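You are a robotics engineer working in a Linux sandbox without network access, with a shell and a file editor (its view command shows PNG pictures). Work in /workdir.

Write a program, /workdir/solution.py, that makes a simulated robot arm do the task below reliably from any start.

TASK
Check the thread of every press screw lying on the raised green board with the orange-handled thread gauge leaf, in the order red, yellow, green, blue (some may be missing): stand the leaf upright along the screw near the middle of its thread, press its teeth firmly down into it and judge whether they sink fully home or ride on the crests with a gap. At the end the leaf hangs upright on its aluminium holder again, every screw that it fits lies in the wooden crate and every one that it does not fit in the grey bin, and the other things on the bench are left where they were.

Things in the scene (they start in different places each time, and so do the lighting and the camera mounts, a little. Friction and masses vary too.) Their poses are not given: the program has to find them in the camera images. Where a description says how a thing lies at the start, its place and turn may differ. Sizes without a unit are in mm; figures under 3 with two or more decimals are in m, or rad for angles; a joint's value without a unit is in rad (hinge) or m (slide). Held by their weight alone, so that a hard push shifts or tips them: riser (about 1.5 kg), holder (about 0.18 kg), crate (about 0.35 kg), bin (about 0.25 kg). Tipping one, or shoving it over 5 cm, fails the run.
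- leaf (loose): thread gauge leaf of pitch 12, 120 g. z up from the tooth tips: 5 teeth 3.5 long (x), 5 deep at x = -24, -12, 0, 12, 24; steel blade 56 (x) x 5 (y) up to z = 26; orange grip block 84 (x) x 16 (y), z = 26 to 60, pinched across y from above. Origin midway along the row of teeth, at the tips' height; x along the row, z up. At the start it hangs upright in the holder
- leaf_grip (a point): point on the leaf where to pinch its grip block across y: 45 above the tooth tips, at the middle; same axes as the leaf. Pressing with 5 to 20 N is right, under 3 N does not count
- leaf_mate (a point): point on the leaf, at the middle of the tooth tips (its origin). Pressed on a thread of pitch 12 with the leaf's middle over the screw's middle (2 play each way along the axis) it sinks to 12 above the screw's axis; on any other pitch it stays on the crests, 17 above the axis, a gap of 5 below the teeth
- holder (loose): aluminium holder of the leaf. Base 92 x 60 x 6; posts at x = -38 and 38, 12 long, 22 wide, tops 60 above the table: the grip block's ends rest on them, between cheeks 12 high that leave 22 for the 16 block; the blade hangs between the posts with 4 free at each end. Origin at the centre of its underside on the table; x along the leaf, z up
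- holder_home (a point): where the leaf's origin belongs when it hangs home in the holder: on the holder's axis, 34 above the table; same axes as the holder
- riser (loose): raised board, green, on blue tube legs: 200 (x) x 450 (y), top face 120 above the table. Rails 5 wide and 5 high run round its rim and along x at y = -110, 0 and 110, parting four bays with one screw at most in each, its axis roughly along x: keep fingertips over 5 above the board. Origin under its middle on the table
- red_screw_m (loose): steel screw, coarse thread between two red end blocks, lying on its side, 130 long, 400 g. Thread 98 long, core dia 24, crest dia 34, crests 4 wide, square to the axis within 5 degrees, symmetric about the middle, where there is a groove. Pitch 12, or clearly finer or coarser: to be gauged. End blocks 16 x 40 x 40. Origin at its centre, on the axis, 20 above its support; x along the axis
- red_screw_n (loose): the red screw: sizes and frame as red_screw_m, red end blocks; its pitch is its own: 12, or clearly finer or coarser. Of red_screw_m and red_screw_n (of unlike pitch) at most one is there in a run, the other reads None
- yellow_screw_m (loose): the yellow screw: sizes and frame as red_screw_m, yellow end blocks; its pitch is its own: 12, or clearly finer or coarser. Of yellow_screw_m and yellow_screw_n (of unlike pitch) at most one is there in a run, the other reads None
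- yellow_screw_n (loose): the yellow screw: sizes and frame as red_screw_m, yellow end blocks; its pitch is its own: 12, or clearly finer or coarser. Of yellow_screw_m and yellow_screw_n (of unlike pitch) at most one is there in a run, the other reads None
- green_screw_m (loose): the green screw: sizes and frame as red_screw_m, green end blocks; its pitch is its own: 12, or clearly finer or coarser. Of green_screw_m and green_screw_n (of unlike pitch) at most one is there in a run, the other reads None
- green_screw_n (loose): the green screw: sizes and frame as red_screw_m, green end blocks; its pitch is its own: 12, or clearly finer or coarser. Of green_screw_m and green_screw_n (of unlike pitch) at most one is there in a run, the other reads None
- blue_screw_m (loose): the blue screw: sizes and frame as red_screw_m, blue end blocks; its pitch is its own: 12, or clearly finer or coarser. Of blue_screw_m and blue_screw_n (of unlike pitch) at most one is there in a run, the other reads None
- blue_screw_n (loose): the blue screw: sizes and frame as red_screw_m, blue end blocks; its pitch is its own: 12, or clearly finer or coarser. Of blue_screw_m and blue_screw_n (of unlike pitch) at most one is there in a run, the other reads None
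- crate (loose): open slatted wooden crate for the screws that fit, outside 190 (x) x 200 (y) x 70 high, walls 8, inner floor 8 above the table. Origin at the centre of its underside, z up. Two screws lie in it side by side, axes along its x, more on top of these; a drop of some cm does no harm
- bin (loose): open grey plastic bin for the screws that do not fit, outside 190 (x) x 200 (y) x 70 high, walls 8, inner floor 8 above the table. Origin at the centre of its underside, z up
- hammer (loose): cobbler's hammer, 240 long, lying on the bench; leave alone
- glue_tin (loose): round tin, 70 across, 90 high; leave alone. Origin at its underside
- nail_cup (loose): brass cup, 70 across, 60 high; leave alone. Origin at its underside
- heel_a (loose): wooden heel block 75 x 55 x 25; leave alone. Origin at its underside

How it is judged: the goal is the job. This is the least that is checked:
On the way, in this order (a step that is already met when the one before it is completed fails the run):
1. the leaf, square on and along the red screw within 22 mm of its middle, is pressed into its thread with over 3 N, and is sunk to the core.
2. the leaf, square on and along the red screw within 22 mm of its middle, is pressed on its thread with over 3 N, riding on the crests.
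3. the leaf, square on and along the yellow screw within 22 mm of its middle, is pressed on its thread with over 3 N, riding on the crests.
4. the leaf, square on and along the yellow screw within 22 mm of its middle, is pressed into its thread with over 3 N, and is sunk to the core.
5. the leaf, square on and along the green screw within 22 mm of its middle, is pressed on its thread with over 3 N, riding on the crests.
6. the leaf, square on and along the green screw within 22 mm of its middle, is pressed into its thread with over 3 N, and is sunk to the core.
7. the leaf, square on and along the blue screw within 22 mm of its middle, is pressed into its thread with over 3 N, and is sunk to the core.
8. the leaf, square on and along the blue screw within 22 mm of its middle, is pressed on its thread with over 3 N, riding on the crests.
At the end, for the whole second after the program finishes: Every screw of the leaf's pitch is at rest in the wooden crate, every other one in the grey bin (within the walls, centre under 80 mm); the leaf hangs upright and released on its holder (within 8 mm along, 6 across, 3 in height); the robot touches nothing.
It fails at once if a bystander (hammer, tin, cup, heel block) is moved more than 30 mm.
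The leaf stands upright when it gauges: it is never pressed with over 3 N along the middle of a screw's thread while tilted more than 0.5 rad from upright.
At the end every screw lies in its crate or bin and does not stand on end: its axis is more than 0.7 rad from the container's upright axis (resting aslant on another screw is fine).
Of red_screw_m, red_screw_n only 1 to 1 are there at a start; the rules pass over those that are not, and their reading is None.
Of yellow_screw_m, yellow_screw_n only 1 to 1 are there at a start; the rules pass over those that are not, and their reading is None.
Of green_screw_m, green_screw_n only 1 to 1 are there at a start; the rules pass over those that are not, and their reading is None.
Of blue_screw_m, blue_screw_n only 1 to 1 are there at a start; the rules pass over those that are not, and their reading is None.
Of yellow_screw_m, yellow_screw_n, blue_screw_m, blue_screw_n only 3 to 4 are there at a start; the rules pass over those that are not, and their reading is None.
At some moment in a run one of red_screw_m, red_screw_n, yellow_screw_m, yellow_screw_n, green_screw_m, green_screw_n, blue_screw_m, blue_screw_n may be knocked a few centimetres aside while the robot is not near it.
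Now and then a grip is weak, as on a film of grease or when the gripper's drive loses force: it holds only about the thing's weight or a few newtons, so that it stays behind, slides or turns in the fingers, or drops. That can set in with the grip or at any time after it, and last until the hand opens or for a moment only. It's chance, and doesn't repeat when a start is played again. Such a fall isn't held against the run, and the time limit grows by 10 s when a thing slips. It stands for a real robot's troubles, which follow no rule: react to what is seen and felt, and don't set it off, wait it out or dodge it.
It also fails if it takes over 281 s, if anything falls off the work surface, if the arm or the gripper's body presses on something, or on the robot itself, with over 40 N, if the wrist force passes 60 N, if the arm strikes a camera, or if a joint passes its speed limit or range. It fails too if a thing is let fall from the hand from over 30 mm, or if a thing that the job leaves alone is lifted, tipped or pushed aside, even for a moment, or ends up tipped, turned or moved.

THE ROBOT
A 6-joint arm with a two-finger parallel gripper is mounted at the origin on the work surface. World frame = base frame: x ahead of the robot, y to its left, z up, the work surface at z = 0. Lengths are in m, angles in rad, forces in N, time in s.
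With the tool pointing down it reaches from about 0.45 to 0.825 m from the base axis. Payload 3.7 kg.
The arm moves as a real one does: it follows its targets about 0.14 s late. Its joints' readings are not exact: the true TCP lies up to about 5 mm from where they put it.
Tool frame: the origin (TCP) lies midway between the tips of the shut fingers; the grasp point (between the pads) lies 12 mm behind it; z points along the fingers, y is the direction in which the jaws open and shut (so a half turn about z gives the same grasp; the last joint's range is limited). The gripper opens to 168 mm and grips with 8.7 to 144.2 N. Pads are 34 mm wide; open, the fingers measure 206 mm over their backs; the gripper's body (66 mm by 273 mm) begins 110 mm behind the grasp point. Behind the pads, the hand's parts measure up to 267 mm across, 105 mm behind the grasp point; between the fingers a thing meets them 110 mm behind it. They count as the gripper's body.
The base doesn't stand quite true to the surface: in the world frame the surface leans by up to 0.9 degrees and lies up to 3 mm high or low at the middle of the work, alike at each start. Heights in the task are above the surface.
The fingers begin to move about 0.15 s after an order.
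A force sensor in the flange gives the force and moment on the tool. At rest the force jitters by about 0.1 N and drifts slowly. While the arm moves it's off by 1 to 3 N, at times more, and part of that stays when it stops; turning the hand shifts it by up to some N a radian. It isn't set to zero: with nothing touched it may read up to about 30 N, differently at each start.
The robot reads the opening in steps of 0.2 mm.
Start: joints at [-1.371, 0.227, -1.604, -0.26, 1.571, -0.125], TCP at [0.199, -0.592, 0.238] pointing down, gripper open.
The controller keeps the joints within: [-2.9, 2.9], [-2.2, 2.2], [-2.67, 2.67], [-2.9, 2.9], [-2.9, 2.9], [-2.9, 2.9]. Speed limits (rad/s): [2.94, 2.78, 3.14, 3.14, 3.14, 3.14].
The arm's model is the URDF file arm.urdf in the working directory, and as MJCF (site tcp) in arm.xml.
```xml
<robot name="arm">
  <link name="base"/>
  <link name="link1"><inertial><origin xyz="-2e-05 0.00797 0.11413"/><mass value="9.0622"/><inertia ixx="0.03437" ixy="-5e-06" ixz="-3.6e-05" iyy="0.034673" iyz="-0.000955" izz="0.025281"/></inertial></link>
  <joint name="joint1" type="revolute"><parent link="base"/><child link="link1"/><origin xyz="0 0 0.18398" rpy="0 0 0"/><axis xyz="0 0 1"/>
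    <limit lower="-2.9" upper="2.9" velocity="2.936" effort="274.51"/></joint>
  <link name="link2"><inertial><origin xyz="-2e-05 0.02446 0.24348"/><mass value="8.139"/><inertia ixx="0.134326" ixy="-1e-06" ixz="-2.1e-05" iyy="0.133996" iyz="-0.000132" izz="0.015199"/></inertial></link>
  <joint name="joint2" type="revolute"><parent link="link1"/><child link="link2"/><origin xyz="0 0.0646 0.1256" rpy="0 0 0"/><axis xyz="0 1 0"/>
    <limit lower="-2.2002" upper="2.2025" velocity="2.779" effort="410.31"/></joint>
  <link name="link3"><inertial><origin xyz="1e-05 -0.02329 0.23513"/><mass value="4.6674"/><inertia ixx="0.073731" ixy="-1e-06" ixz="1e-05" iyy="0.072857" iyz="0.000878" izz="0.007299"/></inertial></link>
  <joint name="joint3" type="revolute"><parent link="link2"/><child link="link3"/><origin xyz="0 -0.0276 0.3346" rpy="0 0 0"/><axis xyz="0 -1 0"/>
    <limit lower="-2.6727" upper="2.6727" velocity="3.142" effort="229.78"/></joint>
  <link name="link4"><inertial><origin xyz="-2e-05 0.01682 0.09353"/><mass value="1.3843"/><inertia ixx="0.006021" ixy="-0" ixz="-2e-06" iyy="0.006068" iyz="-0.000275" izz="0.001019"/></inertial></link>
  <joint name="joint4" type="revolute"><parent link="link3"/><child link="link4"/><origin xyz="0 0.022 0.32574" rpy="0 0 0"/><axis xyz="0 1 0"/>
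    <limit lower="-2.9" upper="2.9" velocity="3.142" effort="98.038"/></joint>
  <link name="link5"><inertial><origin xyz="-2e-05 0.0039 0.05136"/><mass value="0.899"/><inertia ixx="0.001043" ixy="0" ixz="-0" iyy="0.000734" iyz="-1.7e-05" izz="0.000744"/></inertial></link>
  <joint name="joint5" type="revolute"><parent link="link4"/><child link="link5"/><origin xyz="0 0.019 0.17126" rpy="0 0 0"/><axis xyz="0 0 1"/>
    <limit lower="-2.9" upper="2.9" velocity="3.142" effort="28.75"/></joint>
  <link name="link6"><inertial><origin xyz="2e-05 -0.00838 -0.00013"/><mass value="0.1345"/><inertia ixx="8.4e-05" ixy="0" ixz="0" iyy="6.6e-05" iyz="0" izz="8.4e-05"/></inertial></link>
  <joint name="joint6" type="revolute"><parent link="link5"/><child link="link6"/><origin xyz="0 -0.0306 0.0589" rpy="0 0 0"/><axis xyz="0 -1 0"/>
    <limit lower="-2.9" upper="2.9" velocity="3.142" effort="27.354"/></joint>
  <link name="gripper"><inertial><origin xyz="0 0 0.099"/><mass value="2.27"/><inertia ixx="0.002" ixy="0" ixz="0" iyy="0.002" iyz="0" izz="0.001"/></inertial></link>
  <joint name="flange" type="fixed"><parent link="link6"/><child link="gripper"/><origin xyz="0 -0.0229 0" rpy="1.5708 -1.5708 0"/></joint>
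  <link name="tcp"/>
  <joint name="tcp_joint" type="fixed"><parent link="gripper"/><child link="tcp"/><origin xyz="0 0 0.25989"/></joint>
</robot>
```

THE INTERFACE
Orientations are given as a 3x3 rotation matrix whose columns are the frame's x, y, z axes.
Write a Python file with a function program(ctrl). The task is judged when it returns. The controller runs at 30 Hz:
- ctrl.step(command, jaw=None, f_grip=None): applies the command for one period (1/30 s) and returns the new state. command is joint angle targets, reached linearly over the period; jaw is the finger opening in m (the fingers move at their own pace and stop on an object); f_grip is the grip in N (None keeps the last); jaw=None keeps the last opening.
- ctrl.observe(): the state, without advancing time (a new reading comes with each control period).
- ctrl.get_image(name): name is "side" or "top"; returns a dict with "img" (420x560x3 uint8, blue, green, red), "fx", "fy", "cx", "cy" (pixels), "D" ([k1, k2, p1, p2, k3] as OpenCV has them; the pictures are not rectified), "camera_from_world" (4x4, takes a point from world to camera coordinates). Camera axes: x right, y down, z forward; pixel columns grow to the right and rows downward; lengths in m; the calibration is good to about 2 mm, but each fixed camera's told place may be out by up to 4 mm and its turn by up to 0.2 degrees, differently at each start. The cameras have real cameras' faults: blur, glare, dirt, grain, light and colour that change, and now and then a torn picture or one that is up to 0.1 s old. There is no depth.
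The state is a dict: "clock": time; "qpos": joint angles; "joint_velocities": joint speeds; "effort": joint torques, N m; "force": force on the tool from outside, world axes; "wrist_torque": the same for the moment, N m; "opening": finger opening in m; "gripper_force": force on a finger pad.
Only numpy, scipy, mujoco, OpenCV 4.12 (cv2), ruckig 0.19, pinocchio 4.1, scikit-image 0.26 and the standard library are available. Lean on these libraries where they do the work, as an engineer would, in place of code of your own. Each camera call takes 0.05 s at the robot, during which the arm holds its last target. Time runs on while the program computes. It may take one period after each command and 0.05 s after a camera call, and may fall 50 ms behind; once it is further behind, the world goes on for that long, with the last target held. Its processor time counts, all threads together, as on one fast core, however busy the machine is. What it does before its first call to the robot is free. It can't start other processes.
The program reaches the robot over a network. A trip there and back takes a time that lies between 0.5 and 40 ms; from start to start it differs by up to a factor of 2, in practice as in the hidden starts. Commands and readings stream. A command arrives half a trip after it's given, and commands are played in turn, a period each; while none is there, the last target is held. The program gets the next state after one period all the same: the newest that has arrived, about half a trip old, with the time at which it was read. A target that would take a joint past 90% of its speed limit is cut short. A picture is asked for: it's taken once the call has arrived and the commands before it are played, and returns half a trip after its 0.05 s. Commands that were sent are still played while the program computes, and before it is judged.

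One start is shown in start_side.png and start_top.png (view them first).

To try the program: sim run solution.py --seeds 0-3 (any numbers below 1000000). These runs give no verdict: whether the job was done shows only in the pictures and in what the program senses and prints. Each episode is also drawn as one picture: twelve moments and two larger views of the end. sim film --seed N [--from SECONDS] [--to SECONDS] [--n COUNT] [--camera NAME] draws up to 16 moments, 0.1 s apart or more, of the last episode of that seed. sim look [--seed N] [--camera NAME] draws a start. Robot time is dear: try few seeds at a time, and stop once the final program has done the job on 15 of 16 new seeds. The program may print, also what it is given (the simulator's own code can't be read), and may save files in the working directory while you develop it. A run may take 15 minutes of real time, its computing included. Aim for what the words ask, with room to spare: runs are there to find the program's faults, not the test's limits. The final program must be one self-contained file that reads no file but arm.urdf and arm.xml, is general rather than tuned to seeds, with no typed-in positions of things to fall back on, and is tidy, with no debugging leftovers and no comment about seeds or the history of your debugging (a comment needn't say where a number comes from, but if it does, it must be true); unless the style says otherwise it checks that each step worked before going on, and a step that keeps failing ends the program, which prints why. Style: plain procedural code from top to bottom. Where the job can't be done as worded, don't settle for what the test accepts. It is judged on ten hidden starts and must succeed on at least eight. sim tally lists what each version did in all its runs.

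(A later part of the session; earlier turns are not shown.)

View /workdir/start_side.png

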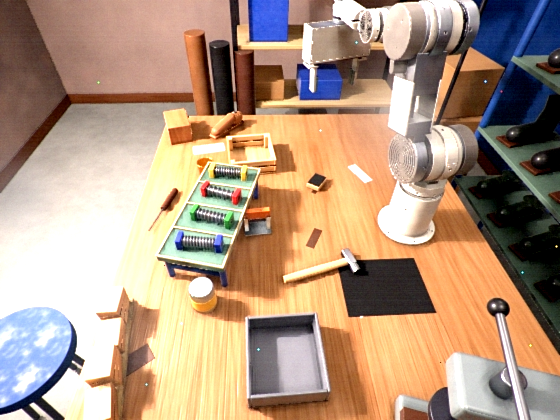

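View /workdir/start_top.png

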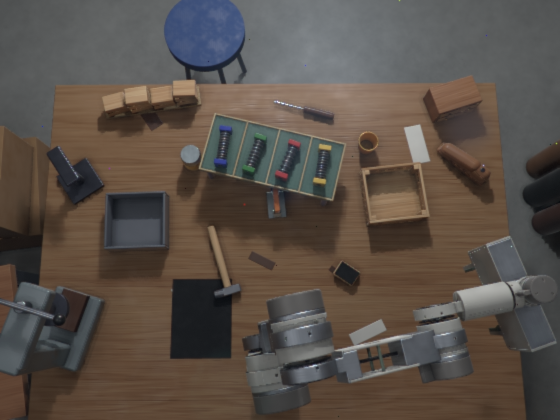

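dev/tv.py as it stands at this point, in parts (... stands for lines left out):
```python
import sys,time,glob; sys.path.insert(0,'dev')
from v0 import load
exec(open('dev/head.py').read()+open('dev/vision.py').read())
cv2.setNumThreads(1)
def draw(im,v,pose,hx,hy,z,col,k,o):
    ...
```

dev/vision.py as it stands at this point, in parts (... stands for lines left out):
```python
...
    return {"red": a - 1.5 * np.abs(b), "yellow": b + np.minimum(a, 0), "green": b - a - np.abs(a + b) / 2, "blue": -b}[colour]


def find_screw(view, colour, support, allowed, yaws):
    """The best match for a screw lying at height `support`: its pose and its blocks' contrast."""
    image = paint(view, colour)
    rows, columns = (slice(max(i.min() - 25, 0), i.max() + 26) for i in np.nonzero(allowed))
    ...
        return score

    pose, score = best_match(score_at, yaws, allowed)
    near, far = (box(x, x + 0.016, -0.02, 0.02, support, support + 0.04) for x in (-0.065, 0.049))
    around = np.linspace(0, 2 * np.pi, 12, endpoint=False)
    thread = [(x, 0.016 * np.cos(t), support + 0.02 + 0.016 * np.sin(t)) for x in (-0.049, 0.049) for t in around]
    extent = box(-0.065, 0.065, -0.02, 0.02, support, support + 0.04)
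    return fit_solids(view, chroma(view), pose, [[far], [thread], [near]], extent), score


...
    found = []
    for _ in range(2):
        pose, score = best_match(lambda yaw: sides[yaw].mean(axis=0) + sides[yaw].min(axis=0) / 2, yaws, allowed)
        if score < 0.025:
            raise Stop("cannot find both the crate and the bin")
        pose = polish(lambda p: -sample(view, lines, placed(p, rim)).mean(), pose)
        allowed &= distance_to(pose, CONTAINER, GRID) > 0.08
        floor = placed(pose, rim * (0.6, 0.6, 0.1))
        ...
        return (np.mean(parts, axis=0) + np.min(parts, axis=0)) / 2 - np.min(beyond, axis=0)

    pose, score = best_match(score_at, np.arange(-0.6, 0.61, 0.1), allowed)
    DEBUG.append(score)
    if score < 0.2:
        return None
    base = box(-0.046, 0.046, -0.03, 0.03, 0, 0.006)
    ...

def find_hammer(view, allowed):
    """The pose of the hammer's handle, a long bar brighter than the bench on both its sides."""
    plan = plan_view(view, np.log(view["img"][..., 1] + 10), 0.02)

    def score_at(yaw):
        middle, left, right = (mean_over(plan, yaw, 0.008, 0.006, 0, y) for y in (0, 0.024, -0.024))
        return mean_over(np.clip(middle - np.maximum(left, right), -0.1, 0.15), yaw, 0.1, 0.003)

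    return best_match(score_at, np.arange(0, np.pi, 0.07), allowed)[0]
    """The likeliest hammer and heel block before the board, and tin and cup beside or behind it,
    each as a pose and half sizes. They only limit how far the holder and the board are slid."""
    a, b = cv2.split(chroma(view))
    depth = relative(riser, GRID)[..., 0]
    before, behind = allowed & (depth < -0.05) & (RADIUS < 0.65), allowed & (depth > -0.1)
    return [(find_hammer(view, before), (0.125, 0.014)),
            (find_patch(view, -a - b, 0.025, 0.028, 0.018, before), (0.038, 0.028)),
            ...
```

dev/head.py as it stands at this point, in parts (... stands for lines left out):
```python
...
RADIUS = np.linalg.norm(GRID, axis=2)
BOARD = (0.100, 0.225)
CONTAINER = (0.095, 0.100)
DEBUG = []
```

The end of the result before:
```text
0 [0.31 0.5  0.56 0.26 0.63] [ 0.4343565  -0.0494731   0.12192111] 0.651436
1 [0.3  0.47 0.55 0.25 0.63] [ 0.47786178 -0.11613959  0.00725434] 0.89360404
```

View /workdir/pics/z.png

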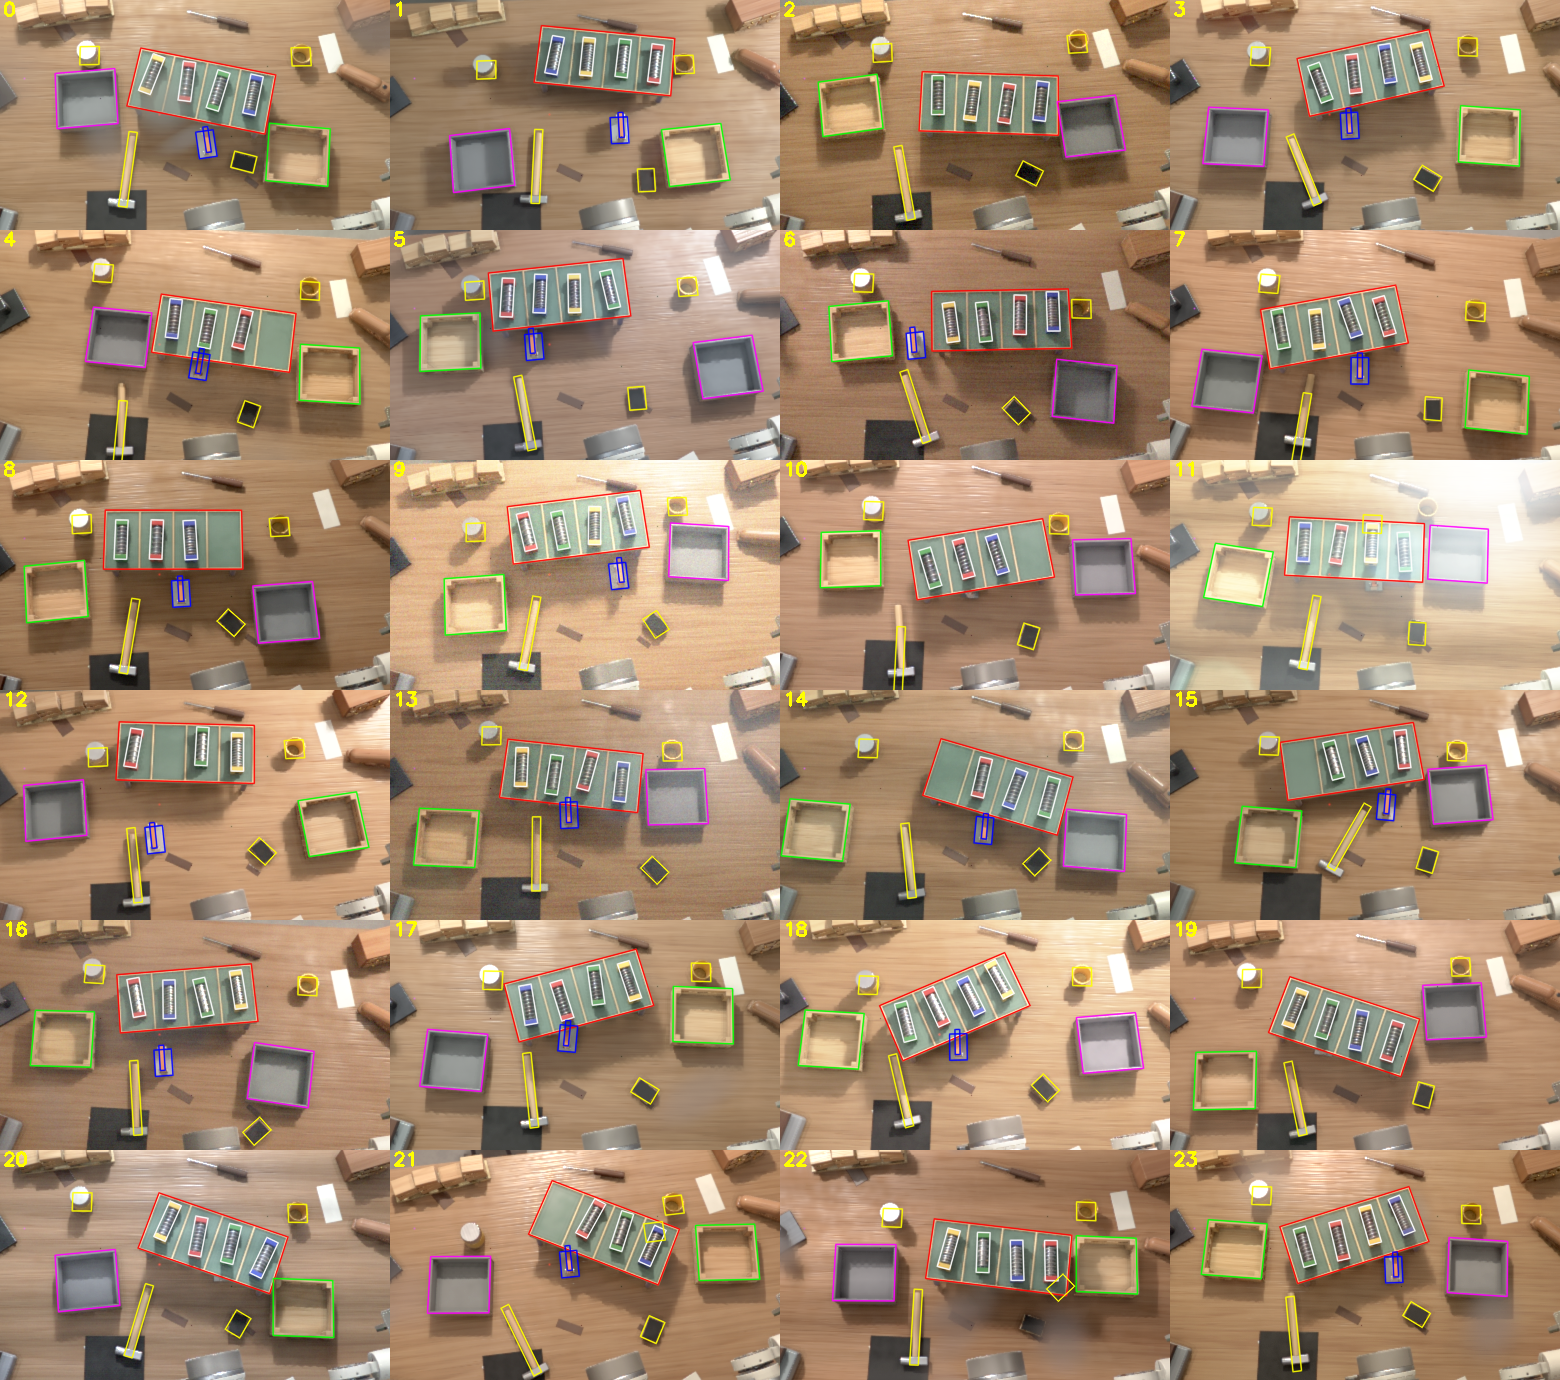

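```bash
cd /workdir; python - <<'E'
s=open('dev/vision.py').read()
s=s.replace('''    plan = plan_view(view, np.log(view["img"][..., 1] + 10), 0.02)
''','''    plan = plan_view(view, np.log(view["img"][..., 1] + 10), 0.02)
    warmth = plan_view(view, chroma(view).sum(axis=2), 0.02)
    wooden = warmth > 0.5 * np.median(warmth[allowed])
''').replace("np.clip(middle - np.maximum(left, right), -0.1, 0.15), yaw","np.clip(middle - np.maximum(left, right), -0.1, 0.15 * wooden), yaw")
s=s.replace('''    depth = relative(riser, GRID)[..., 0]
''','''    allowed = allowed & (plan_view(view, clear_of_board(view, riser), 0.06) > 0.5)
    depth = relative(riser, GRID)[..., 0]
''').replace("    DEBUG.append(score)\n","")
s=s.replace("def find_screw(view, colour, support, allowed, yaws)","def find_screw(view, colour, support, allowed, yaws=np.arange(-np.pi / 2, np.pi / 2, 0.1))")
s=s.replace('''its pose and its blocks' contrast."""''','''its pose, or None."""''').replace('''"""The best match for a screw lying at height `support`: its pose, or None."""''','''"""The pose of the screw of that colour lying at height `support`, or None."""''')
s=s.replace("    near, far = (box","    if score < 0.025:\n        return None\n    near, far = (box").replace("[near]], extent), score","[near]], extent)")
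open('dev/vision.py','w').write(s)
s=open('dev/head.py').read().replace('DEBUG = []\n','''MOST_SLIDE = 0.042
TRAVEL = 0.24
UP = np.array([0.0, 0.0, 1.0])
''')
open('dev/head.py','w').write(s)
s=open('dev/motion.py').read()
s=s.replace('def swing','''def creep(position, yaw=None, pitch=0.0, speed=0.02, limit=4.0):
    """A slow straight move that ends when the force has changed by `limit`.
    Returns where the TCP met something, or None if it arrived freely."""
    hold(0.2)
    free = steady_force(0.1)
    start = np.array([*arm.position, arm.yaw, arm.pitch])
    change = np.array([*position, arm.yaw if yaw is None else yaw, pitch]) - start
    steps = int(max(np.linalg.norm(change[:3]), 0.07 * np.abs(change[3:]).max()) / speed / DT) + 1
    for step in range(1, steps + 6):
        p = start + min(step / steps, 1) * change
        command(p[:3], p[3], p[4])
        if np.linalg.norm(arm.state["force"] - free) > limit:
            p = start + max(min(step - 2, steps), 0) / steps * change
            command(p[:3], p[3], p[4])
            hold(0.13)
            if np.linalg.norm(steady_force(0.07) - free) > 0.75 * limit:
                return tcp()
    return None


def swing''')
open('dev/motion.py','w').write(s)
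E
cat > dev/task.py <<'E'
# ---------------------------------------------------------------- the scene

scene = SimpleNamespace()


def say(text):
    print(f"{arm.state['clock']:6.1f} s  {text}")


def spot(pose, x=0.0, y=0.0, z=0.0):
    """Where to send the TCP for a point in the frame of a thing seen, z above the bench."""
    xy = placed(pose, (x, y)) + scene.shift
    return np.array([*xy, z + scene.level @ (*xy, 1)])


def heading(pose, extra=0.0):
    """The hand's yaw along a thing, of the two that fit the one that turns the wrist least."""
    bearing = np.arctan2(pose[1], pose[0])
    return bearing + wrap(pose[2] + extra - bearing)


def rise():
    if arm.position[2] < TRAVEL - 0.01:
        move((*arm.position[:2], TRAVEL), pitch=arm.pitch)
    if arm.pitch:
        move(arm.position)


def go_over(position, yaw):
    rise()
    swing((*position[:2], TRAVEL), yaw)


def look():
    """Swing the arm out of the top camera's way and take a view."""
    bearing = 0.95 if arm.position[1] > 0.05 else -0.95
    go_over(0.52 * turn(bearing)[:, 0], bearing / 2)
    hold(0.15)
    return take_view(arm.ctrl)


def update_screws(view):
    """Find the screws on the board afresh: one may have been knocked aside."""
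    on_board = distance_to(scene.riser, BOARD, GRID) < 0
    for colour, last in scene.screws.items():
        pose = find_screw(view, colour, BOARD_TOP, on_board & (np.linalg.norm(GRID - last[:2], axis=2) < 0.1))
        if pose is not None:
            scene.screws[colour] = pose


def survey():
    view = take_view(arm.ctrl)
    scene.shift, scene.level = np.zeros(2), np.zeros(3)
    scene.riser = scene.riser_home = find_riser(view)
    scene.crate, scene.bin = find_containers(view, scene.riser)
    bays = distance_to(scene.riser, (0.055, 0.2), GRID) < 0
    found = {c: find_screw(view, c, BOARD_TOP, bays, scene.riser[2] + np.arange(-0.5, 0.51, 0.1)) for c in COLOURS}
    scene.screws = {colour: pose for colour, pose in found.items() if pose is not None}
    if not scene.screws:
        raise Stop("no screw is to be seen on the board")
    scene.open_bench = (RADIUS > 0.3) & (np.abs(GRID[..., 1]) < 0.5)
    for container in (scene.crate, scene.bin):
        scene.open_bench &= distance_to(container, CONTAINER, GRID) > 0.015
    scene.holder_home = None
    update_holder(view)
    rest = scene.open_bench if scene.holder is None else scene.open_bench & (distance_to(scene.holder, HOLDER, GRID) > 0.01)
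    scene.obstacles = find_bystanders(view, scene.riser, rest) + [(scene.crate, CONTAINER), (scene.bin, CONTAINER)]
    say(f"screws on the board: {', '.join(scene.screws)}")


def update_holder(view):
    scene.holder = find_holder(view, scene.riser, scene.open_bench & (RADIUS < 0.7) & (relative(scene.riser, GRID)[..., 0] < 0.05))
    if scene.holder_home is None:
        scene.holder_home = scene.holder


def feel_level():
    """Touch an end block of each screw; the plane through them gives the bench's height and lean."""
    hold(jaw=0.0, grip=30)
    touches = []
    for k, screw in enumerate(sorted(scene.screws.values(), key=lambda pose: pose[1])):
        block = spot(screw, 0.057 if k % 2 else -0.057, 0, BOARD_TOP + 0.04)
        start = touches[-1][2] + 0.008 if touches else block[2] + 0.012
        if not touches:
            go_over(block, heading(screw))
        move((*block[:2], start + 0.008), heading(screw))
        move((*block[:2], start))
        touch = creep((*block[:2], start - 0.022), speed=0.012)
        move((*block[:2], start + 0.01))
        if touch is not None:
            touches.append(touch)
    if not touches:
        raise Stop("the fingers felt no screw where the camera shows them")
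    touches = np.array(touches) - (BOARD_TOP + 0.04) * UP
    middle = touches.mean(axis=0)
    spread = touches - middle
    lean = np.linalg.solve(spread[:, :2].T @ spread[:, :2] + 1e-4 * np.eye(2), spread[:, :2].T @ spread[:, 2])
    lean = np.clip(lean, -0.025, 0.025)
    scene.level = np.array([*lean, middle[2] - lean @ middle[:2]])
    say(f"DBG level {scene.level} res {(spread[:,2]-spread[:,:2]@lean)*1e3}")


def straddle(screw, opening, extra=0.0, support=BOARD_TOP):
    """Lower the open fingers round a screw; False if they land on something."""
    position = spot(screw, z=support + 0.011)
    move(position + 0.038 * UP, heading(screw, extra))
    set_jaw(opening)
    return creep(position, speed=0.025, limit=6) is None


def match_camera_to_arm():
    """Centre a screw between the fingers both ways, then see where the camera puts it."""
    for colour in sorted(scene.screws, key=lambda c: abs(relative(scene.riser, scene.screws[c][:2])[1])):
        screw = scene.screws[colour]
        centred = True
        for extra, opening, size in ((np.pi / 2, 0.168, 0.130), (0.0, 0.066, 0.034)):
            hold(jaw=opening)
            go_over(spot(screw), heading(screw, extra))
            centred = centred and straddle(screw, opening, extra) and abs(set_jaw(0.0, 25) - size) < 0.003
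            set_jaw(min(opening, size + 0.016))
        update_screws(look())
        shift = screw[:2] - scene.screws[colour][:2]
        if centred and np.linalg.norm(shift) < 0.014:
            scene.shift = shift
            say(f"camera and arm differ by {np.round(shift * 1000, 1)} mm")
            return
    raise Stop("could not match the camera to the arm on any screw")


# ---------------------------------------------------------------- getting at the leaf

def slid(pose, distance):
    return np.array([*placed(pose, (distance, 0)), pose[2]])


def travelled(pose, home):
    return np.linalg.norm(pose[:2] - home[:2])


def free_run(pose, front, direction, most):
    """How far, up to `most`, a thing can slide along its x before its front points near an obstacle."""
    def gaps(distance):
        points = placed(slid(pose, direction * distance), front)
        return np.array([distance_to(other, half, points).min() for other, half in scene.obstacles])

    least = np.minimum(gaps(0) - 0.001, 0.008)
    for distance in np.arange(0.002, most + 1e-6, 0.002):
        if (gaps(distance) < least).any():
            return distance - 0.002
    return max(most, 0.0)


def pinch_place(riser, holder, lean=0.0):
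    """The x nearest the leaf's middle at which the fingers pass the board, or None."""
    for x in np.arange(0, -0.0481, -0.002):
        if distance_to(riser, BOARD, placed(holder, outline(0.017 + lean, 0.032, x))).min() > 0.004:
            return x if np.linalg.norm(placed(holder, (x, 0))) > NEAREST else None
    return None


def way_out(riser, holder):
    """How the leaf can leave the holder: (pinch x, whether it must go aslant), or None."""
    gap = distance_to(riser, BOARD, placed(holder, outline(0.042, 0.008))).min()
    aslant = gap < 0.004
    x = pinch_place(riser, holder, 0.01 * aslant)
    return (x, aslant) if x is not None and x > -0.025 and gap > -0.032 else None


def plan_access():
    """How far to slide the board away and the holder out so that the leaf can be taken, or None.
    The board stays put if it can, and a straight lift is preferred to the slanting way."""
    ends = np.vstack([outline(0.092, 0.012, 0, y) for y in (-0.2, 0.2)])
    most_push = free_run(scene.riser, ends, 1, MOST_SLIDE - travelled(scene.riser, scene.riser_home))
    if scene.holder is None:
        return (most_push, 0.0) if most_push > 0.005 else None
    most_pull = free_run(scene.holder, outline(*HOLDER), -1, MOST_SLIDE - travelled(scene.holder, scene.holder_home))
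    options = []
    for push in np.arange(0, most_push + 1e-6, 0.006):
        riser = slid(scene.riser, push)
        x = pinch_place(riser, scene.holder)
        for pull in np.arange(0, most_pull + 1e-6, 0.003):
            if pull and (x is None or np.linalg.norm(placed(scene.holder, (x - pull - 0.004, 0))) < NEAREST):
                break
            way = way_out(riser, slid(scene.holder, -pull))
            if way:
                options.append(((push > 0, way[1], -push - pull if way[1] else 2 * push + pull - way[0]), push, pull))
    if not options:
        return None
    _, push, pull = min(options)
    return min(push + 0.004, most_push) * (push > 0), min(pull + 0.002, most_pull) * (pull > 0)


def slide_riser(distance):
    """Slide the board along its x, pushing on its edge with the sides of the open fingers."""
    side = -np.sign(distance)
    along = np.append(turn(scene.riser[2])[:, 0], 0)
    start = spot(scene.riser, side * 0.127, 0, BOARD_UNDERSIDE + 0.003)
    hold(jaw=0.168)
    go_over(start, heading(scene.riser))
    set_jaw(0.168)
    move(start + 0.025 * UP)
    touch = None if creep(start) is not None else creep(start - side * 0.022 * along, speed=0.012)
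    if touch is None:
        raise Stop("the fingers did not find the board's edge")
    jammed = creep(touch + distance * along, limit=42) is not None
    move(tcp() + side * 0.008 * along, speed=0.03)
    view = look()
    scene.riser = find_riser(view)
    say(f"board slid to {1000 * travelled(scene.riser, scene.riser_home):.0f} mm from its place" + ", where it jams" * jammed)
    return view


def pinch_leaf(x):
    """Close the fingers on the leaf in its holder. Returns the TCP's height over the bench, or None."""
    z = 0.068 if x > -0.011 else 0.076
    position = spot(scene.holder, x, 0, z)
    hold(jaw=0.028)
    go_over(position, scene.holder[2])
    move(spot(scene.holder, x, 0, 0.135))
    set_jaw(0.028)
    if creep(position, speed=0.025, limit=6) is None and abs(set_jaw(0.0, 100) - 0.016) < 0.002:
        return z
    let_go()
    return None


def let_go():
    set_jaw(0.028)
    move(arm.position + 0.06 * UP, speed=0.1)


def slide_holder(distance):
    """Slide the holder along its x by the leaf that hangs in it."""
    x = pinch_place(scene.riser, slid(scene.holder, max(distance, 0)))
    z = None if x is None else pinch_leaf(x)
    if z is not None:
        creep(spot(scene.holder, x + distance + np.sign(distance) * 0.0035, 0, z + 0.001), limit=8)
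        creep(arm.position - np.sign(distance) * 0.0035 * np.append(turn(arm.yaw)[:, 0], 0), limit=8)
        let_go()


def uncover_leaf():
    """The holder may stand partly or wholly under the board, where the leaf cannot be lifted."""
    for _ in range(5):
        plan = plan_access()
        say(f"DBG plan {plan} holder {scene.holder}")
        if plan is None:
            break
        push, pull = plan
        if scene.holder is not None and way_out(scene.riser, scene.holder) and push + pull < 0.009:
            if not way_out(scene.riser, scene.holder)[1] or push + pull < 0.005 or scene.holder is not scene.holder_home:
                return
        if push:
            view = slide_riser(push)
        else:
            slide_holder(-pull)
            view = look()
        update_holder(view)
        update_screws(view)
    if scene.holder is None or not way_out(scene.riser, scene.holder):
        raise Stop("the leaf stands too far under the board to be reached without shoving board or holder 5 cm")


def leaf_path(x, z, aslant):
    """TCP waypoints (position, yaw, pitch) from the leaf's seat to where it is free to go straight up."""
    holder = scene.holder
    seat = spot(holder, x, 0, z)
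    if not aslant:
        return [(seat, holder[2], 0.0), (seat + 0.03 * UP, holder[2], 0.0)]
    # The near end is raised over its cheeks and swung past its post while the far end stays
    # low under the board; then the leaf is drawn out along its own length.
    pitch, side = 0.16, 1 if wrap(scene.riser[2] - holder[2]) > 0 else -1
    path = [(seat, holder[2], 0.0)]
    covered = -distance_to(scene.riser, BOARD, placed(holder, outline(0.042, 0.008))).min()
    for yaw, crossing, advance in ((0, 0.038, 0.0015), (0.29, 0.038, 0.0015), (0.31, 0.034, -0.007),
                                   (0.31, 0.034, -0.016 - max(covered, 0))):
        pivot = np.array([crossing, 0, 0]) + advance * np.append(turn(side * yaw)[:, 0], 0)
        pivot[2] = 0.0637 + (0.0395 - pivot[0]) * pitch
        point = pivot + Rotation.from_euler("ZY", [side * yaw, pitch]).apply((x - 0.038, 0, z - 0.06))
        path.append((spot(holder, *point), holder[2] + side * yaw, pitch))
    return path


def holding_leaf():
    return 0.013 < arm.state["opening"] < 0.019


def take_leaf():
    """Take the leaf off its holder; returns how it is held and the way back."""
    for _ in range(4):
        way = scene.holder is not None and way_out(scene.riser, scene.holder)
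        if not way:
            raise Stop("the leaf is no longer within reach on its holder")
        x, aslant = way
        z = pinch_leaf(x)
        if z is not None:
            # Taking up the play to each side leaves the holder centred on the leaf.
            for dx, dy in ((0, 0.003), (0, -0.003), (0.003, 0), (-0.004, 0), (0, 0)):
                move(spot(scene.holder, x + dx, dy, z + 0.0005), speed=0.03)
            path = leaf_path(x, z, aslant)
            free = 1
            while free < len(path) and creep(*path[free], limit=8) is None:
                free += 1
            if free == len(path) and holding_leaf():
                say("leaf taken" + " aslant" * aslant + f" DBG x {x}")
                return SimpleNamespace(x=x, height=z - 0.034, path=path)
            say(f"DBG blocked {free} {arm.state['opening']}")
            for waypoint in path[free - 1::-1]:
                creep(*waypoint, limit=15)
            let_go()
        say("the leaf did not come; trying again")
        update_holder(look())
    raise Stop("could not take the leaf off its holder")


def hang_leaf(grip):
    position, yaw, pitch = grip.path[-1]
    go_over(position, yaw)
    move(arm.position, pitch=pitch)
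    move(position + 0.055 * UP, pitch=pitch)
    for waypoint in grip.path[::-1]:
        touch = creep(*waypoint, limit=6)
        say(f"DBG hang {None if touch is None else (touch-waypoint[0])*1e3}")
    touch = creep(arm.position - 0.01 * UP, speed=0.008)
    say(f"DBG seat {None if touch is None else (touch-grip.path[0][0])*1e3}")
    let_go()


# ---------------------------------------------------------------- gauging

def press(screw, along, grip, above, seconds=0.0):
    """Press the teeth on the thread, `along` from its middle, starting `above` the crests.
    Returns their height over the crests, or None if nothing held them up."""
    crest = spot(screw, along + grip.x * np.sign(np.cos(screw[2] - arm.yaw)), 0, BOARD_TOP + 0.037 + grip.height)
    move(crest + above * UP, speed=0.04)
    hold(0.2)
    free = steady_force(0.1)
    touch = creep(crest - 0.009 * UP, speed=0.008, limit=3.5)
    if touch is not None and seconds:
        for _ in range(round(seconds / DT)):
            load = (arm.state["force"] - free)[2]
            command(arm.position + np.clip((load - 10) * 1e-5, -1e-4, 1e-4) * UP, arm.yaw)
        say(f"DBG load {(arm.state['force'] - free).round(1)}")
        touch = tcp() if load > 6 else None
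    move(crest + above * UP, speed=0.04)
    return None if touch is None else touch[2] - crest[2]


def gauge(screw, grip):
    """Whether the leaf fits the screw, or None if the readings do not agree with a well-held leaf."""
    over = spot(screw, grip.x * np.sign(np.cos(screw[2] - heading(screw))), 0, BOARD_TOP + 0.037 + grip.height)
    go_over(over, heading(screw))
    move(over + 0.032 * UP)
    if creep(over + 0.009 * UP) is not None:
        return None
    # The teeth have 4 of play, so five places 2.4 apart cannot all miss a thread of pitch 12.
    heights = {}
    for along in (0.0, 0.0048, -0.0048, 0.0024, -0.0024):
        heights[along] = press(screw, along, grip, max(heights.get(0.0, 0.001) + 0.008, 0.004))
        if heights[along] is None:
            return None
        if np.ptp(list(heights.values())) > 0.004:
            break
    low, high = min(heights, key=heights.get), max(heights, key=heights.get)
    fits = heights[high] - heights[low] > 0.0035
    above = heights[high] + 0.003
    firm = press(screw, low if fits else 0.0, grip, above, 1.0)
    again = press(screw, high, grip, above)
    say(f"DBG { {k*1e3:round(float(v)*1e3,2) for k,v in heights.items()} } firm {firm} again {again}")
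    if firm is None or again is None or abs(firm - heights[low if fits else 0.0]) > 0.001 or abs(again - heights[high]) > 0.001:
        return None
    return fits


def gauge_all():
    grip = take_leaf()
    update_screws(look())
    verdicts = {}
    for colour in scene.screws:
        for _ in range(4):
            screw = scene.screws[colour]
            fits = gauge(screw, grip)
            update_screws(look())
            if not holding_leaf():
                raise Stop("the leaf was dropped")
            say(f"DBG moved {relative(screw, scene.screws[colour][:2])*1e3} {[(c,p.round(3)) for c,p in scene.screws.items()]}")
            if fits is None:
                say("the leaf has shifted in the fingers; taking it anew")
                hang_leaf(grip)
                update_holder(look())
                grip = take_leaf()
                update_screws(look())
            elif travelled(scene.screws[colour], screw) < 0.004:
                verdicts[colour] = fits
                say(f"{colour}: " + ("the teeth sink home" if fits else "the teeth ride on the crests"))
                break
        else:
            raise Stop(f"could not get a sound reading on the {colour} screw")
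    hang_leaf(grip)
    return verdicts


# ---------------------------------------------------------------- sorting

def free_places(container, filled):
    """Where a screw can go next: two side by side on the floor, then two across them."""
    floor = [np.array([*placed(container, (0, y)), container[2]]) for y in (-0.036, 0.036)]
    across = [np.array([*placed(container, (x, 0)), container[2] + np.pi / 2]) for x in (-0.032, 0.032)]
    return [place for place in (floor if len(filled) < 2 else across)
            if all(travelled(place, other) > 0.001 for other in filled)]


def elbow_room(colour, place):
    """How far the gripper's body at a place stays from the other screws on the board."""
    body = placed(place, outline(0.033, 0.137))
    return min([distance_to(pose, (0.065, 0.02), body).min() for c, pose in scene.screws.items() if c != colour] + [1])


def holding_screw():
    return 0.022 < arm.state["opening"] < 0.045


def carry_screw(screw, place):
    hold(jaw=0.048)
    go_over(spot(screw), heading(screw))
    if not straddle(screw, 0.048):
        return False
    say(f"DBG grip {set_jaw(0.0, 80)}")
    go_over(spot(place), heading(place))
    if not holding_screw():
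        return False
    move(spot(place, z=0.085))
    touch = creep(spot(place, z=0.011), speed=0.025, limit=5)
    say(f"DBG put {None if touch is None else (touch-spot(place))*1e3}")
    held = holding_screw()
    move(tcp() + 0.0005 * UP)
    set_jaw(0.044)
    move(arm.position + 0.04 * UP, speed=0.1)
    return held and touch is not None


def sort_screws(verdicts):
    filled = {True: [], False: []}
    update_screws(look())
    while scene.screws:
        choices = [(colour, place) for colour in scene.screws
                   for place in free_places(scene.crate if verdicts[colour] else scene.bin, filled[verdicts[colour]])]
        colour, place = max(choices, key=lambda c: (min(elbow_room(*c), 0.03), abs(scene.screws[c[0]][1] - scene.riser[1]), travelled(c[1], scene.riser)))
        if not carry_screw(scene.screws[colour], place):
            look()
            raise Stop(f"lost the {colour} screw")
        filled[verdicts[colour]].append(place)
        del scene.screws[colour]
        say(f"{colour} screw laid in the " + ("crate" if verdicts[colour] else "bin"))
        update_screws(look())


def put_back():
    if scene.holder is not None and travelled(scene.holder, scene.holder_home) > 0.004:
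        slide_holder(relative(scene.holder, scene.holder_home[:2])[0])
    if travelled(scene.riser, scene.riser_home) > 0.004:
        slide_riser(relative(scene.riser, scene.riser_home[:2])[0])


def program(ctrl):
    connect(ctrl)
    try:
        survey()
        feel_level()
        match_camera_to_arm()
        uncover_leaf()
        verdicts = gauge_all()
        sort_screws(verdicts)
        put_back()
        update_holder(look())
        say(f"done DBG {scene.holder} {scene.holder_home}")
    except Stop as reason:
        say(f"stopped: {reason}")
E
sed -i 's/^MOST_SLIDE.*/HOLDER = (0.046, 0.030)\nNEAREST = 0.40\n&/' dev/head.py
cat > dev/b.sh <<'E'
cd /workdir; cat dev/{head,vision,motion,task,log}.py > dev/x.py; sim run dev/x.py --seeds $1
E
bash dev/b.sh 16
```

```text
seed 16: ran (74.67 s, 5.88 s of it while the program computed)
  peaks (forces smoothed over 0.04 s; joint_speed as a share of its limit): {'wrist_N': 30.69, 'joint_speed': 0.57}
  printed:
       0.0 s  screws on the board: red, yellow, green, blue
      15.5 s  DBG level [-0.00678472 -0.00698318  0.00070794] res [-0.02767163  0.03387492  0.02586431 -0.0320676 ]
      72.2 s  stopped: could not match the camera to the arm on any screw
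    log data/run_216999.pkl
seed 16 drawn, picture: /workdir/pics/film_30_16.png
1 run
```

View /workdir/pics/film_30_16.png

```bash
cd /workdir; cat > dev/pl.py <<'E'
import sys,pickle
exec(open('dev/head.py').read()+open('dev/motion.py').read())
L,V=pickle.load(open(sys.argv[1],'rb'));t0,t1,k=float(sys.argv[2]),float(sys.argv[3]),int(sys.argv[4])
np.set_printoptions(suppress=True,precision=1,linewidth=160)
f0=None
for st,q,j,g in [l for l in L if t0<=l[0]['clock']<=t1][::k]:
    if f0 is None:f0=st['force'];m0=st['wrist_torque']
    print('%.2f'%st['clock'],forward(q)[0]*1e3,forward(st['qpos'])[0]*1e3,st['force']-f0,'%.1f %.0f'%(st['opening']*1e3,st['gripper_force']),(st['wrist_torque']-m0)*100)
E
python dev/pl.py data/run_216999.pkl 15.5 30 6
```

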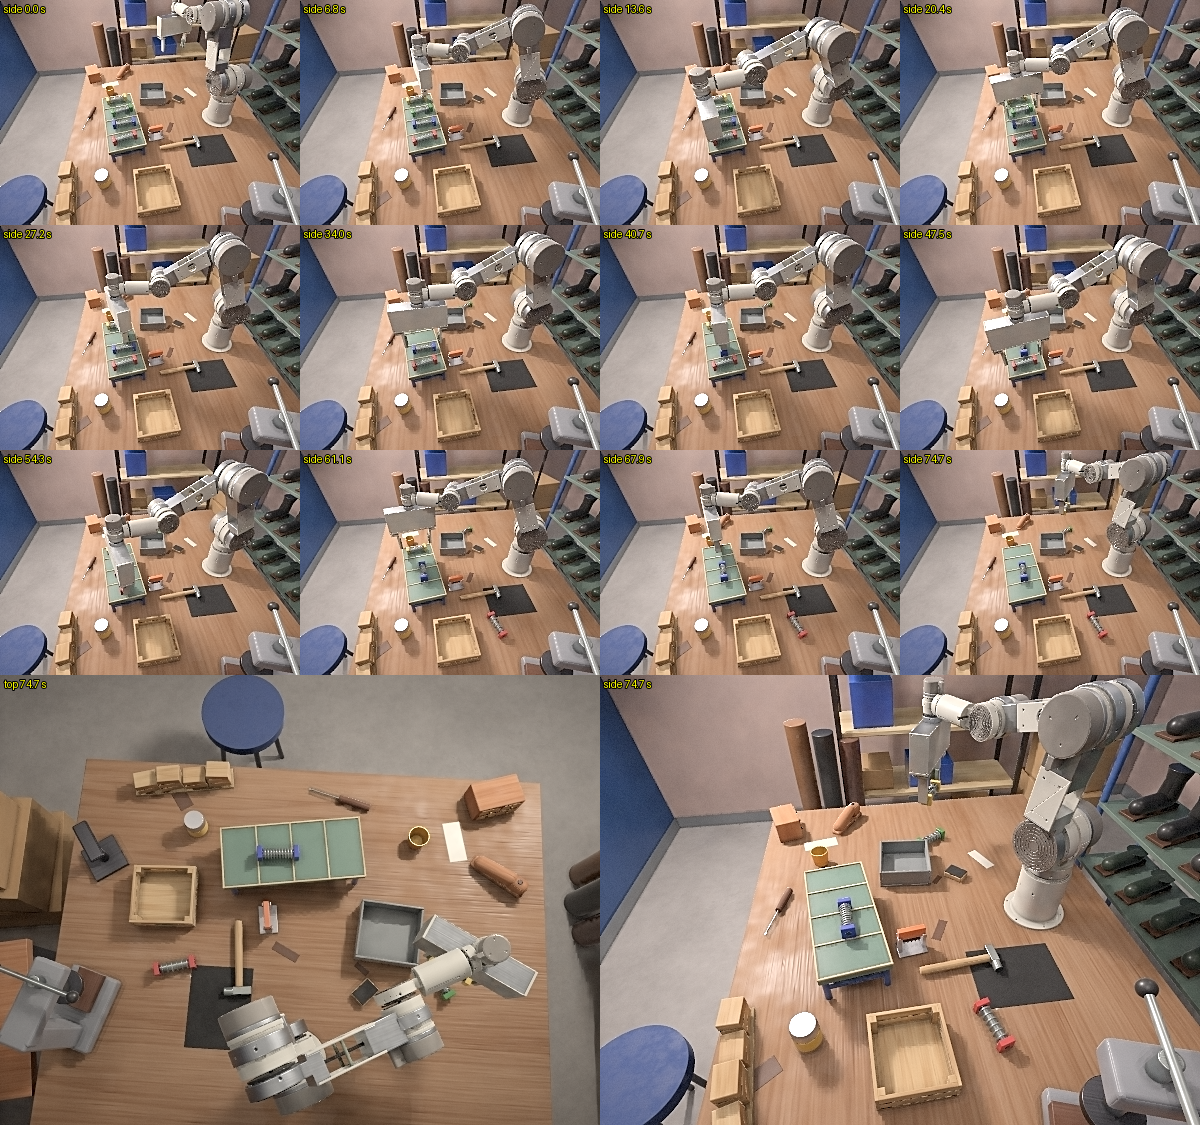

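```text
15.51 [679.7 216.6 174.2] [679.2 216.3 167.7] [0. 0. 0.] 0.4 0 [0. 0. 0.]
15.71 [679.7 216.6 192.3] [679.3 216.3 177. ] [ 0.2 -0.1 -3. ] 7.8 0 [0.5 1.7 0.7]
15.91 [679.7 216.6 233.2] [678.7 216.3 206.4] [ 0.9  0.6 -2.3] 37.9 0 [-0.3 -0.3  0.4]
16.11 [679.6 216.3 240. ] [681.1 216.9 240. ] [0.9 0.6 1.7] 69.0 0 [-0.2  0.4  0.5]
16.31 [679.4 201.4 240. ] [679.1 214.3 238.9] [ 0.3  2.6 -0.6] 100.4 0 [21.7 -3.4  1.6]
16.51 [676.7 156.  240. ] [677.6 188.6 237.1] [ 0.6  2.9 -0.7] 131.5 0 [22.9  0.8  0. ]
16.71 [667.4  91.4 240. ] [673.1 134.1 237.8] [ 1.  -1.4 -0.7] 162.4 0 [ 8.2  4.4 -4.3]
16.91 [652.8  31.7 240. ] [661.8  68.4 238.6] [-1.6 -3.6 -0.9] 168.0 0 [ -4.2  15.2 -18.9]
17.11 [640.9  -4.  240. ] [647.4  15.7 239.3] [-2.8 -4.5 -0.4] 168.0 0 [ -8.9  26.2 -27.9]
17.31 [637.5 -13.  240. ] [638.6  -9.8 239.6] [-3.6 -3.6 -1. ] 168.0 0 [ -2.5  29.5 -29.1]
17.51 [637.5 -13.  228.4] [637.7 -13.1 238.9] [-2.8 -2.6  0.8] 168.0 0 [ 16.1  25.1 -27.4]
17.71 [637.5 -13.  183.3] [639.  -13.2 214.5] [-2.7 -2.1  1.1] 168.0 0 [ 13.2  25.7 -25.1]
17.91 [637.5 -13.  165.5] [635.9 -12.8 170.9] [-3.3 -2.7 -2.9] 168.0 0 [ 13.3  26.2 -25.8]
18.11 [637.5 -13.  165.5] [637.3 -13.  165.1] [-3.6 -2.7  0.1] 168.0 0 [ 14.9  21.9 -25.8]
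18.31 [637.5 -13.  165.5] [638.  -12.9 166.6] [-3.7 -3.  -1.4] 168.0 0 [ 12.3  25.5 -24.2]
18.51 [637.5 -13.  165.5] [637.8 -12.9 166.3] [-3.7 -2.8 -1.3] 168.0 0 [ 13.1  26.1 -24.5]
18.71 [637.5 -13.  163.8] [637.8 -12.8 166.1] [-3.5 -2.7 -0.7] 168.0 0 [ 12.3  25.6 -25. ]
18.91 [637.5 -13.  158.9] [637.6 -12.8 162.2] [-4.  -2.5  0. ] 168.0 0 [ 14.   25.4 -26.6]
19.11 [637.5 -13.  153.9] [637.4 -12.9 156.7] [-3.7 -3.  -0.4] 168.0 0 [ 12.9  25.5 -24.2]
19.31 [637.5 -13.  149. ] [637.5 -13.  152. ] [-3.5 -2.  -0.2] 168.0 0 [ 14.7  26.  -25.5]
19.51 [637.5 -13.  144. ] [637.5 -13.  147.1] [-3.2 -2.7 -0.2] 168.0 0 [ 12.7  25.  -25.5]
19.71 [637.5 -13.  139. ] [637.5 -13.  142.1] [-2.9 -3.4 -0.4] 168.0 0 [ 11.7  23.6 -25.6]
19.91 [637.5 -13.  134.1] [637.5 -13.  137.2] [-3.  -2.5  0.2] 168.0 0 [ 13.2  24.6 -26. ]
20.11 [637.5 -13.  129.1] [637.5 -13.  132.2] [-3.2 -3.1  0. ] 168.0 0 [ 11.7  24.  -25.2]
20.31 [637.5 -13.  127.5] [637.3 -13.  127.6] [-2.9 -2.7 -0.3] 168.0 0 [ 13.1  25.3 -25.4]
20.51 [637.5 -13.  127.5] [637.4 -13.  127.2] [-3.3 -3.2 -0.3] 167.3 0 [ 12.3  23.7 -25.5]
20.71 [637.5 -13.  127.5] [637.5 -13.  127.2] [-3.3 -3.3 -0.4] 140.9 0 [ 11.8  24.1 -24.6]
20.91 [637.5 -13.  127.5] [637.5 -13.  127.3] [-3.1 -3.6  0.6] 129.9 25 [  2.8  32.6 -25. ]
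21.11 [637.5 -13.  127.5] [637.5 -13.  127.3] [-3.4 -3.  -0.4] 133.3 0 [ 11.1  24.8 -24.3]
21.31 [637.5 -13.  127.5] [637.5 -13.  127.4] [-3.3 -3.1 -0.3] 145.8 0 [ 11.8  25.6 -24.9]
21.51 [637.5 -13.  128.3] [637.6 -13.  127.5] [-3.3 -2.7 -0.4] 146.0 0 [ 11.6  24.8 -24.9]
21.71 [637.5 -13.  159.6] [635.2 -12.7 132.8] [-6.  -3.9 -5.8] 129.9 23 [-14.5  58.7 -29.1]
21.91 [637.5 -13.  216.4] [636.  -12.8 178.5] [-3.2 -1.8 -4.8] 129.9 25 [  8.8  19.7 -25.6]
22.11 [637.5 -13.  239.9] [638.8 -13.2 231.5] [-2.9 -2.7  0.1] 129.9 25 [ 11.9  23.3 -26.4]
22.31 [637.5 -13.  240. ] [637.3 -13.  239.8] [-3.2 -3.2 -4.2] 129.9 25 [  8.5  24.1 -27.6]
22.51 [637.5 -13.  240. ] [636.9 -12.9 238.6] [-3.  -3.3 -4.1] 129.9 25 [  9.1  19.1 -27.1]
22.71 [637.5 -13.  240. ] [636.9 -12.9 238.7] [-2.7 -2.6 -3.4] 129.9 25 [  8.2  20.7 -25.4]
22.91 [637.5 -13.  240. ] [636.9 -12.9 238.7] [-1.  -2.3 -4.1] 129.9 25 [  1.9  18.6 -17.8]
23.11 [637.5 -13.  240. ] [636.9 -12.9 238.7] [-1.2 -2.4 -4.6] 129.9 25 [-3.  11.7 -9.4]
23.31 [637.5 -13.  240. ] [636.9 -12.9 238.7] [-0.1 -1.5 -3.3] 129.9 25 [-2.6  3.9 -1.3]
23.51 [637.5 -13.  240. ] [636.9 -12.9 238.7] [-0.2 -0.2 -4.2] 129.9 25 [-1.8 -1.   2.2]
23.71 [637.5 -13.  240. ] [636.9 -12.9 238.7] [ 0.6 -0.2 -3.7] 129.9 25 [-2.3 -2.7  3. ]
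23.91 [637.5 -13.  228.4] [637.6 -13.  238.9] [ 0.6  1.1 -2.8] 129.9 25 [2.5 1.1 1.4]
24.11 [637.5 -13.  183.3] [639.3 -13.3 215. ] [-0.1  1.7 -2.2] 129.9 25 [-1.8 -1.4  0.8]
24.31 [637.5 -13.  165.5] [636.2 -12.8 171.2] [ 0.4  0.9 -6.6] 129.9 25 [-1.9 -1.7  1.8]
24.51 [637.5 -13.  165.5] [637.6 -13.  165.3] [-0.3  0.4 -4.1] 129.9 25 [ 0.4 -4.9 -0.7]
24.71 [637.5 -13.  165.5] [638.2 -13.1 166.8] [-0.3  0.9 -4.3] 129.9 25 [ 0.5 -0.4 -0.4]
24.91 [637.5 -13.  165.5] [637.8 -13.1 166.3] [-0.1  1.  -4.1] 129.9 25 [ 0.9 -0.8  0. ]
25.11 [637.5 -13.  163.8] [637.7 -13.1 166.1] [-0.1  0.8 -3.9] 129.9 25 [1.2 0.6 0.9]
25.31 [637.5 -13.  158.9] [637.6 -13.  162.2] [-0.4  1.1 -4.2] 129.9 25 [1.1 0.8 0.2]
25.51 [637.5 -13.  153.9] [637.4 -13.  156.7] [ 0.5  0.4 -4.1] 129.9 25 [-0.5 -2.   1. ]
25.71 [637.5 -13.  149. ] [637.5 -13.1 152. ] [ 0.2  0.5 -3.2] 129.9 25 [-0.  -0.8  1.3]
25.91 [637.5 -13.  144. ] [637.5 -13.1 147.1] [-0.2  0.2 -3.5] 129.9 25 [-3.2 -1.1  1.9]
26.11 [637.5 -13.  139. ] [637.5 -13.1 142.1] [ 0.1  0.6 -3.9] 129.9 25 [ 0.7 -1.7  0.3]
26.31 [637.5 -13.  134.1] [637.7 -13.1 137.3] [-3.5  1.  10.5] 129.9 25 [103.4 163.5  20.8]
26.51 [637.5 -13.  135.7] [638.9 -13.  137.1] [-5.3  2.1 14.8] 129.9 25 [129.3 189.3  25.8]
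26.71 [637.5 -13.  135.7] [638.9 -13.  137.1] [-5.2  1.7 14.8] 129.9 25 [129.9 190.5  25.7]
26.91 [637.5 -13.  135.7] [638.9 -13.  137.1] [-4.7  1.6 14.6] 129.9 25 [130.3 189.   25.7]
27.11 [637.5 -13.  141.8] [638.8 -13.  137.1] [ 0.1  0.9 10.2] 129.9 25 [83.1 31.8 -1.2]
27.31 [637.5 -13.  187.9] [634.3 -12.6 150.4] [-0.6  1.5 -9.6] 129.9 25 [ 2.7 -0.2  0.7]
27.51 [637.5 -13.  234. ] [637.6 -13.1 206.8] [ 0.8  1.5 -2. ] 129.9 25 [ 1.6 -3.9  0.1]
27.71 [637.4 -13.4 240. ] [638.8 -13.3 239.5] [ 0.1  0.9 -0.5] 129.9 25 [-0.5 -5.2  0.9]
27.91 [632.9 -32.7 240. ] [636.4 -16.7 238.5] [ 0.5  3.3 -3.5] 129.9 25 [ 30.7 -14.3   0.3]
28.11 [613.2 -95.8 240. ] [626.8 -51.5 237.8] [ 1.9  4.3 -6.6] 129.9 25 [ 43.2 -20.1   1.1]
28.31 [ 566.6 -193.3  240. ] [ 598.5 -129.7  238.2] [ 2.6  3.6 -2.8] 129.9 25 [ 23.1 -30.5   0. ]
28.51 [ 491.1 -293.4  240. ] [ 540.7 -232.   238.7] [ 2.  -0.9 -3.3] 129.9 25 [ -8.3 -24.9  -3.1]
28.71 [ 405.6 -367.2  240. ] [ 458.6 -325.   239.3] [-0.2 -3.8 -2.8] 129.9 25 [-32.1   4.2  -6.9]
28.91 [ 338.4 -406.9  240. ] [ 376.6 -386.3  239.8] [-1.2 -3.2 -5.4] 129.9 25 [-27.4  31.7 -11. ]
29.11 [ 306.7 -421.3  240. ] [ 321.6 -415.8  240.4] [-2.8 -3.5 -3.9] 129.9 25 [-18.6  41.7 -10.9]
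29.31 [ 302.5 -423.   240. ] [ 302.8 -423.4  240.2] [-1.8 -1.6 -4.3] 129.9 25 [ -4.4  27.5 -12.9]
```

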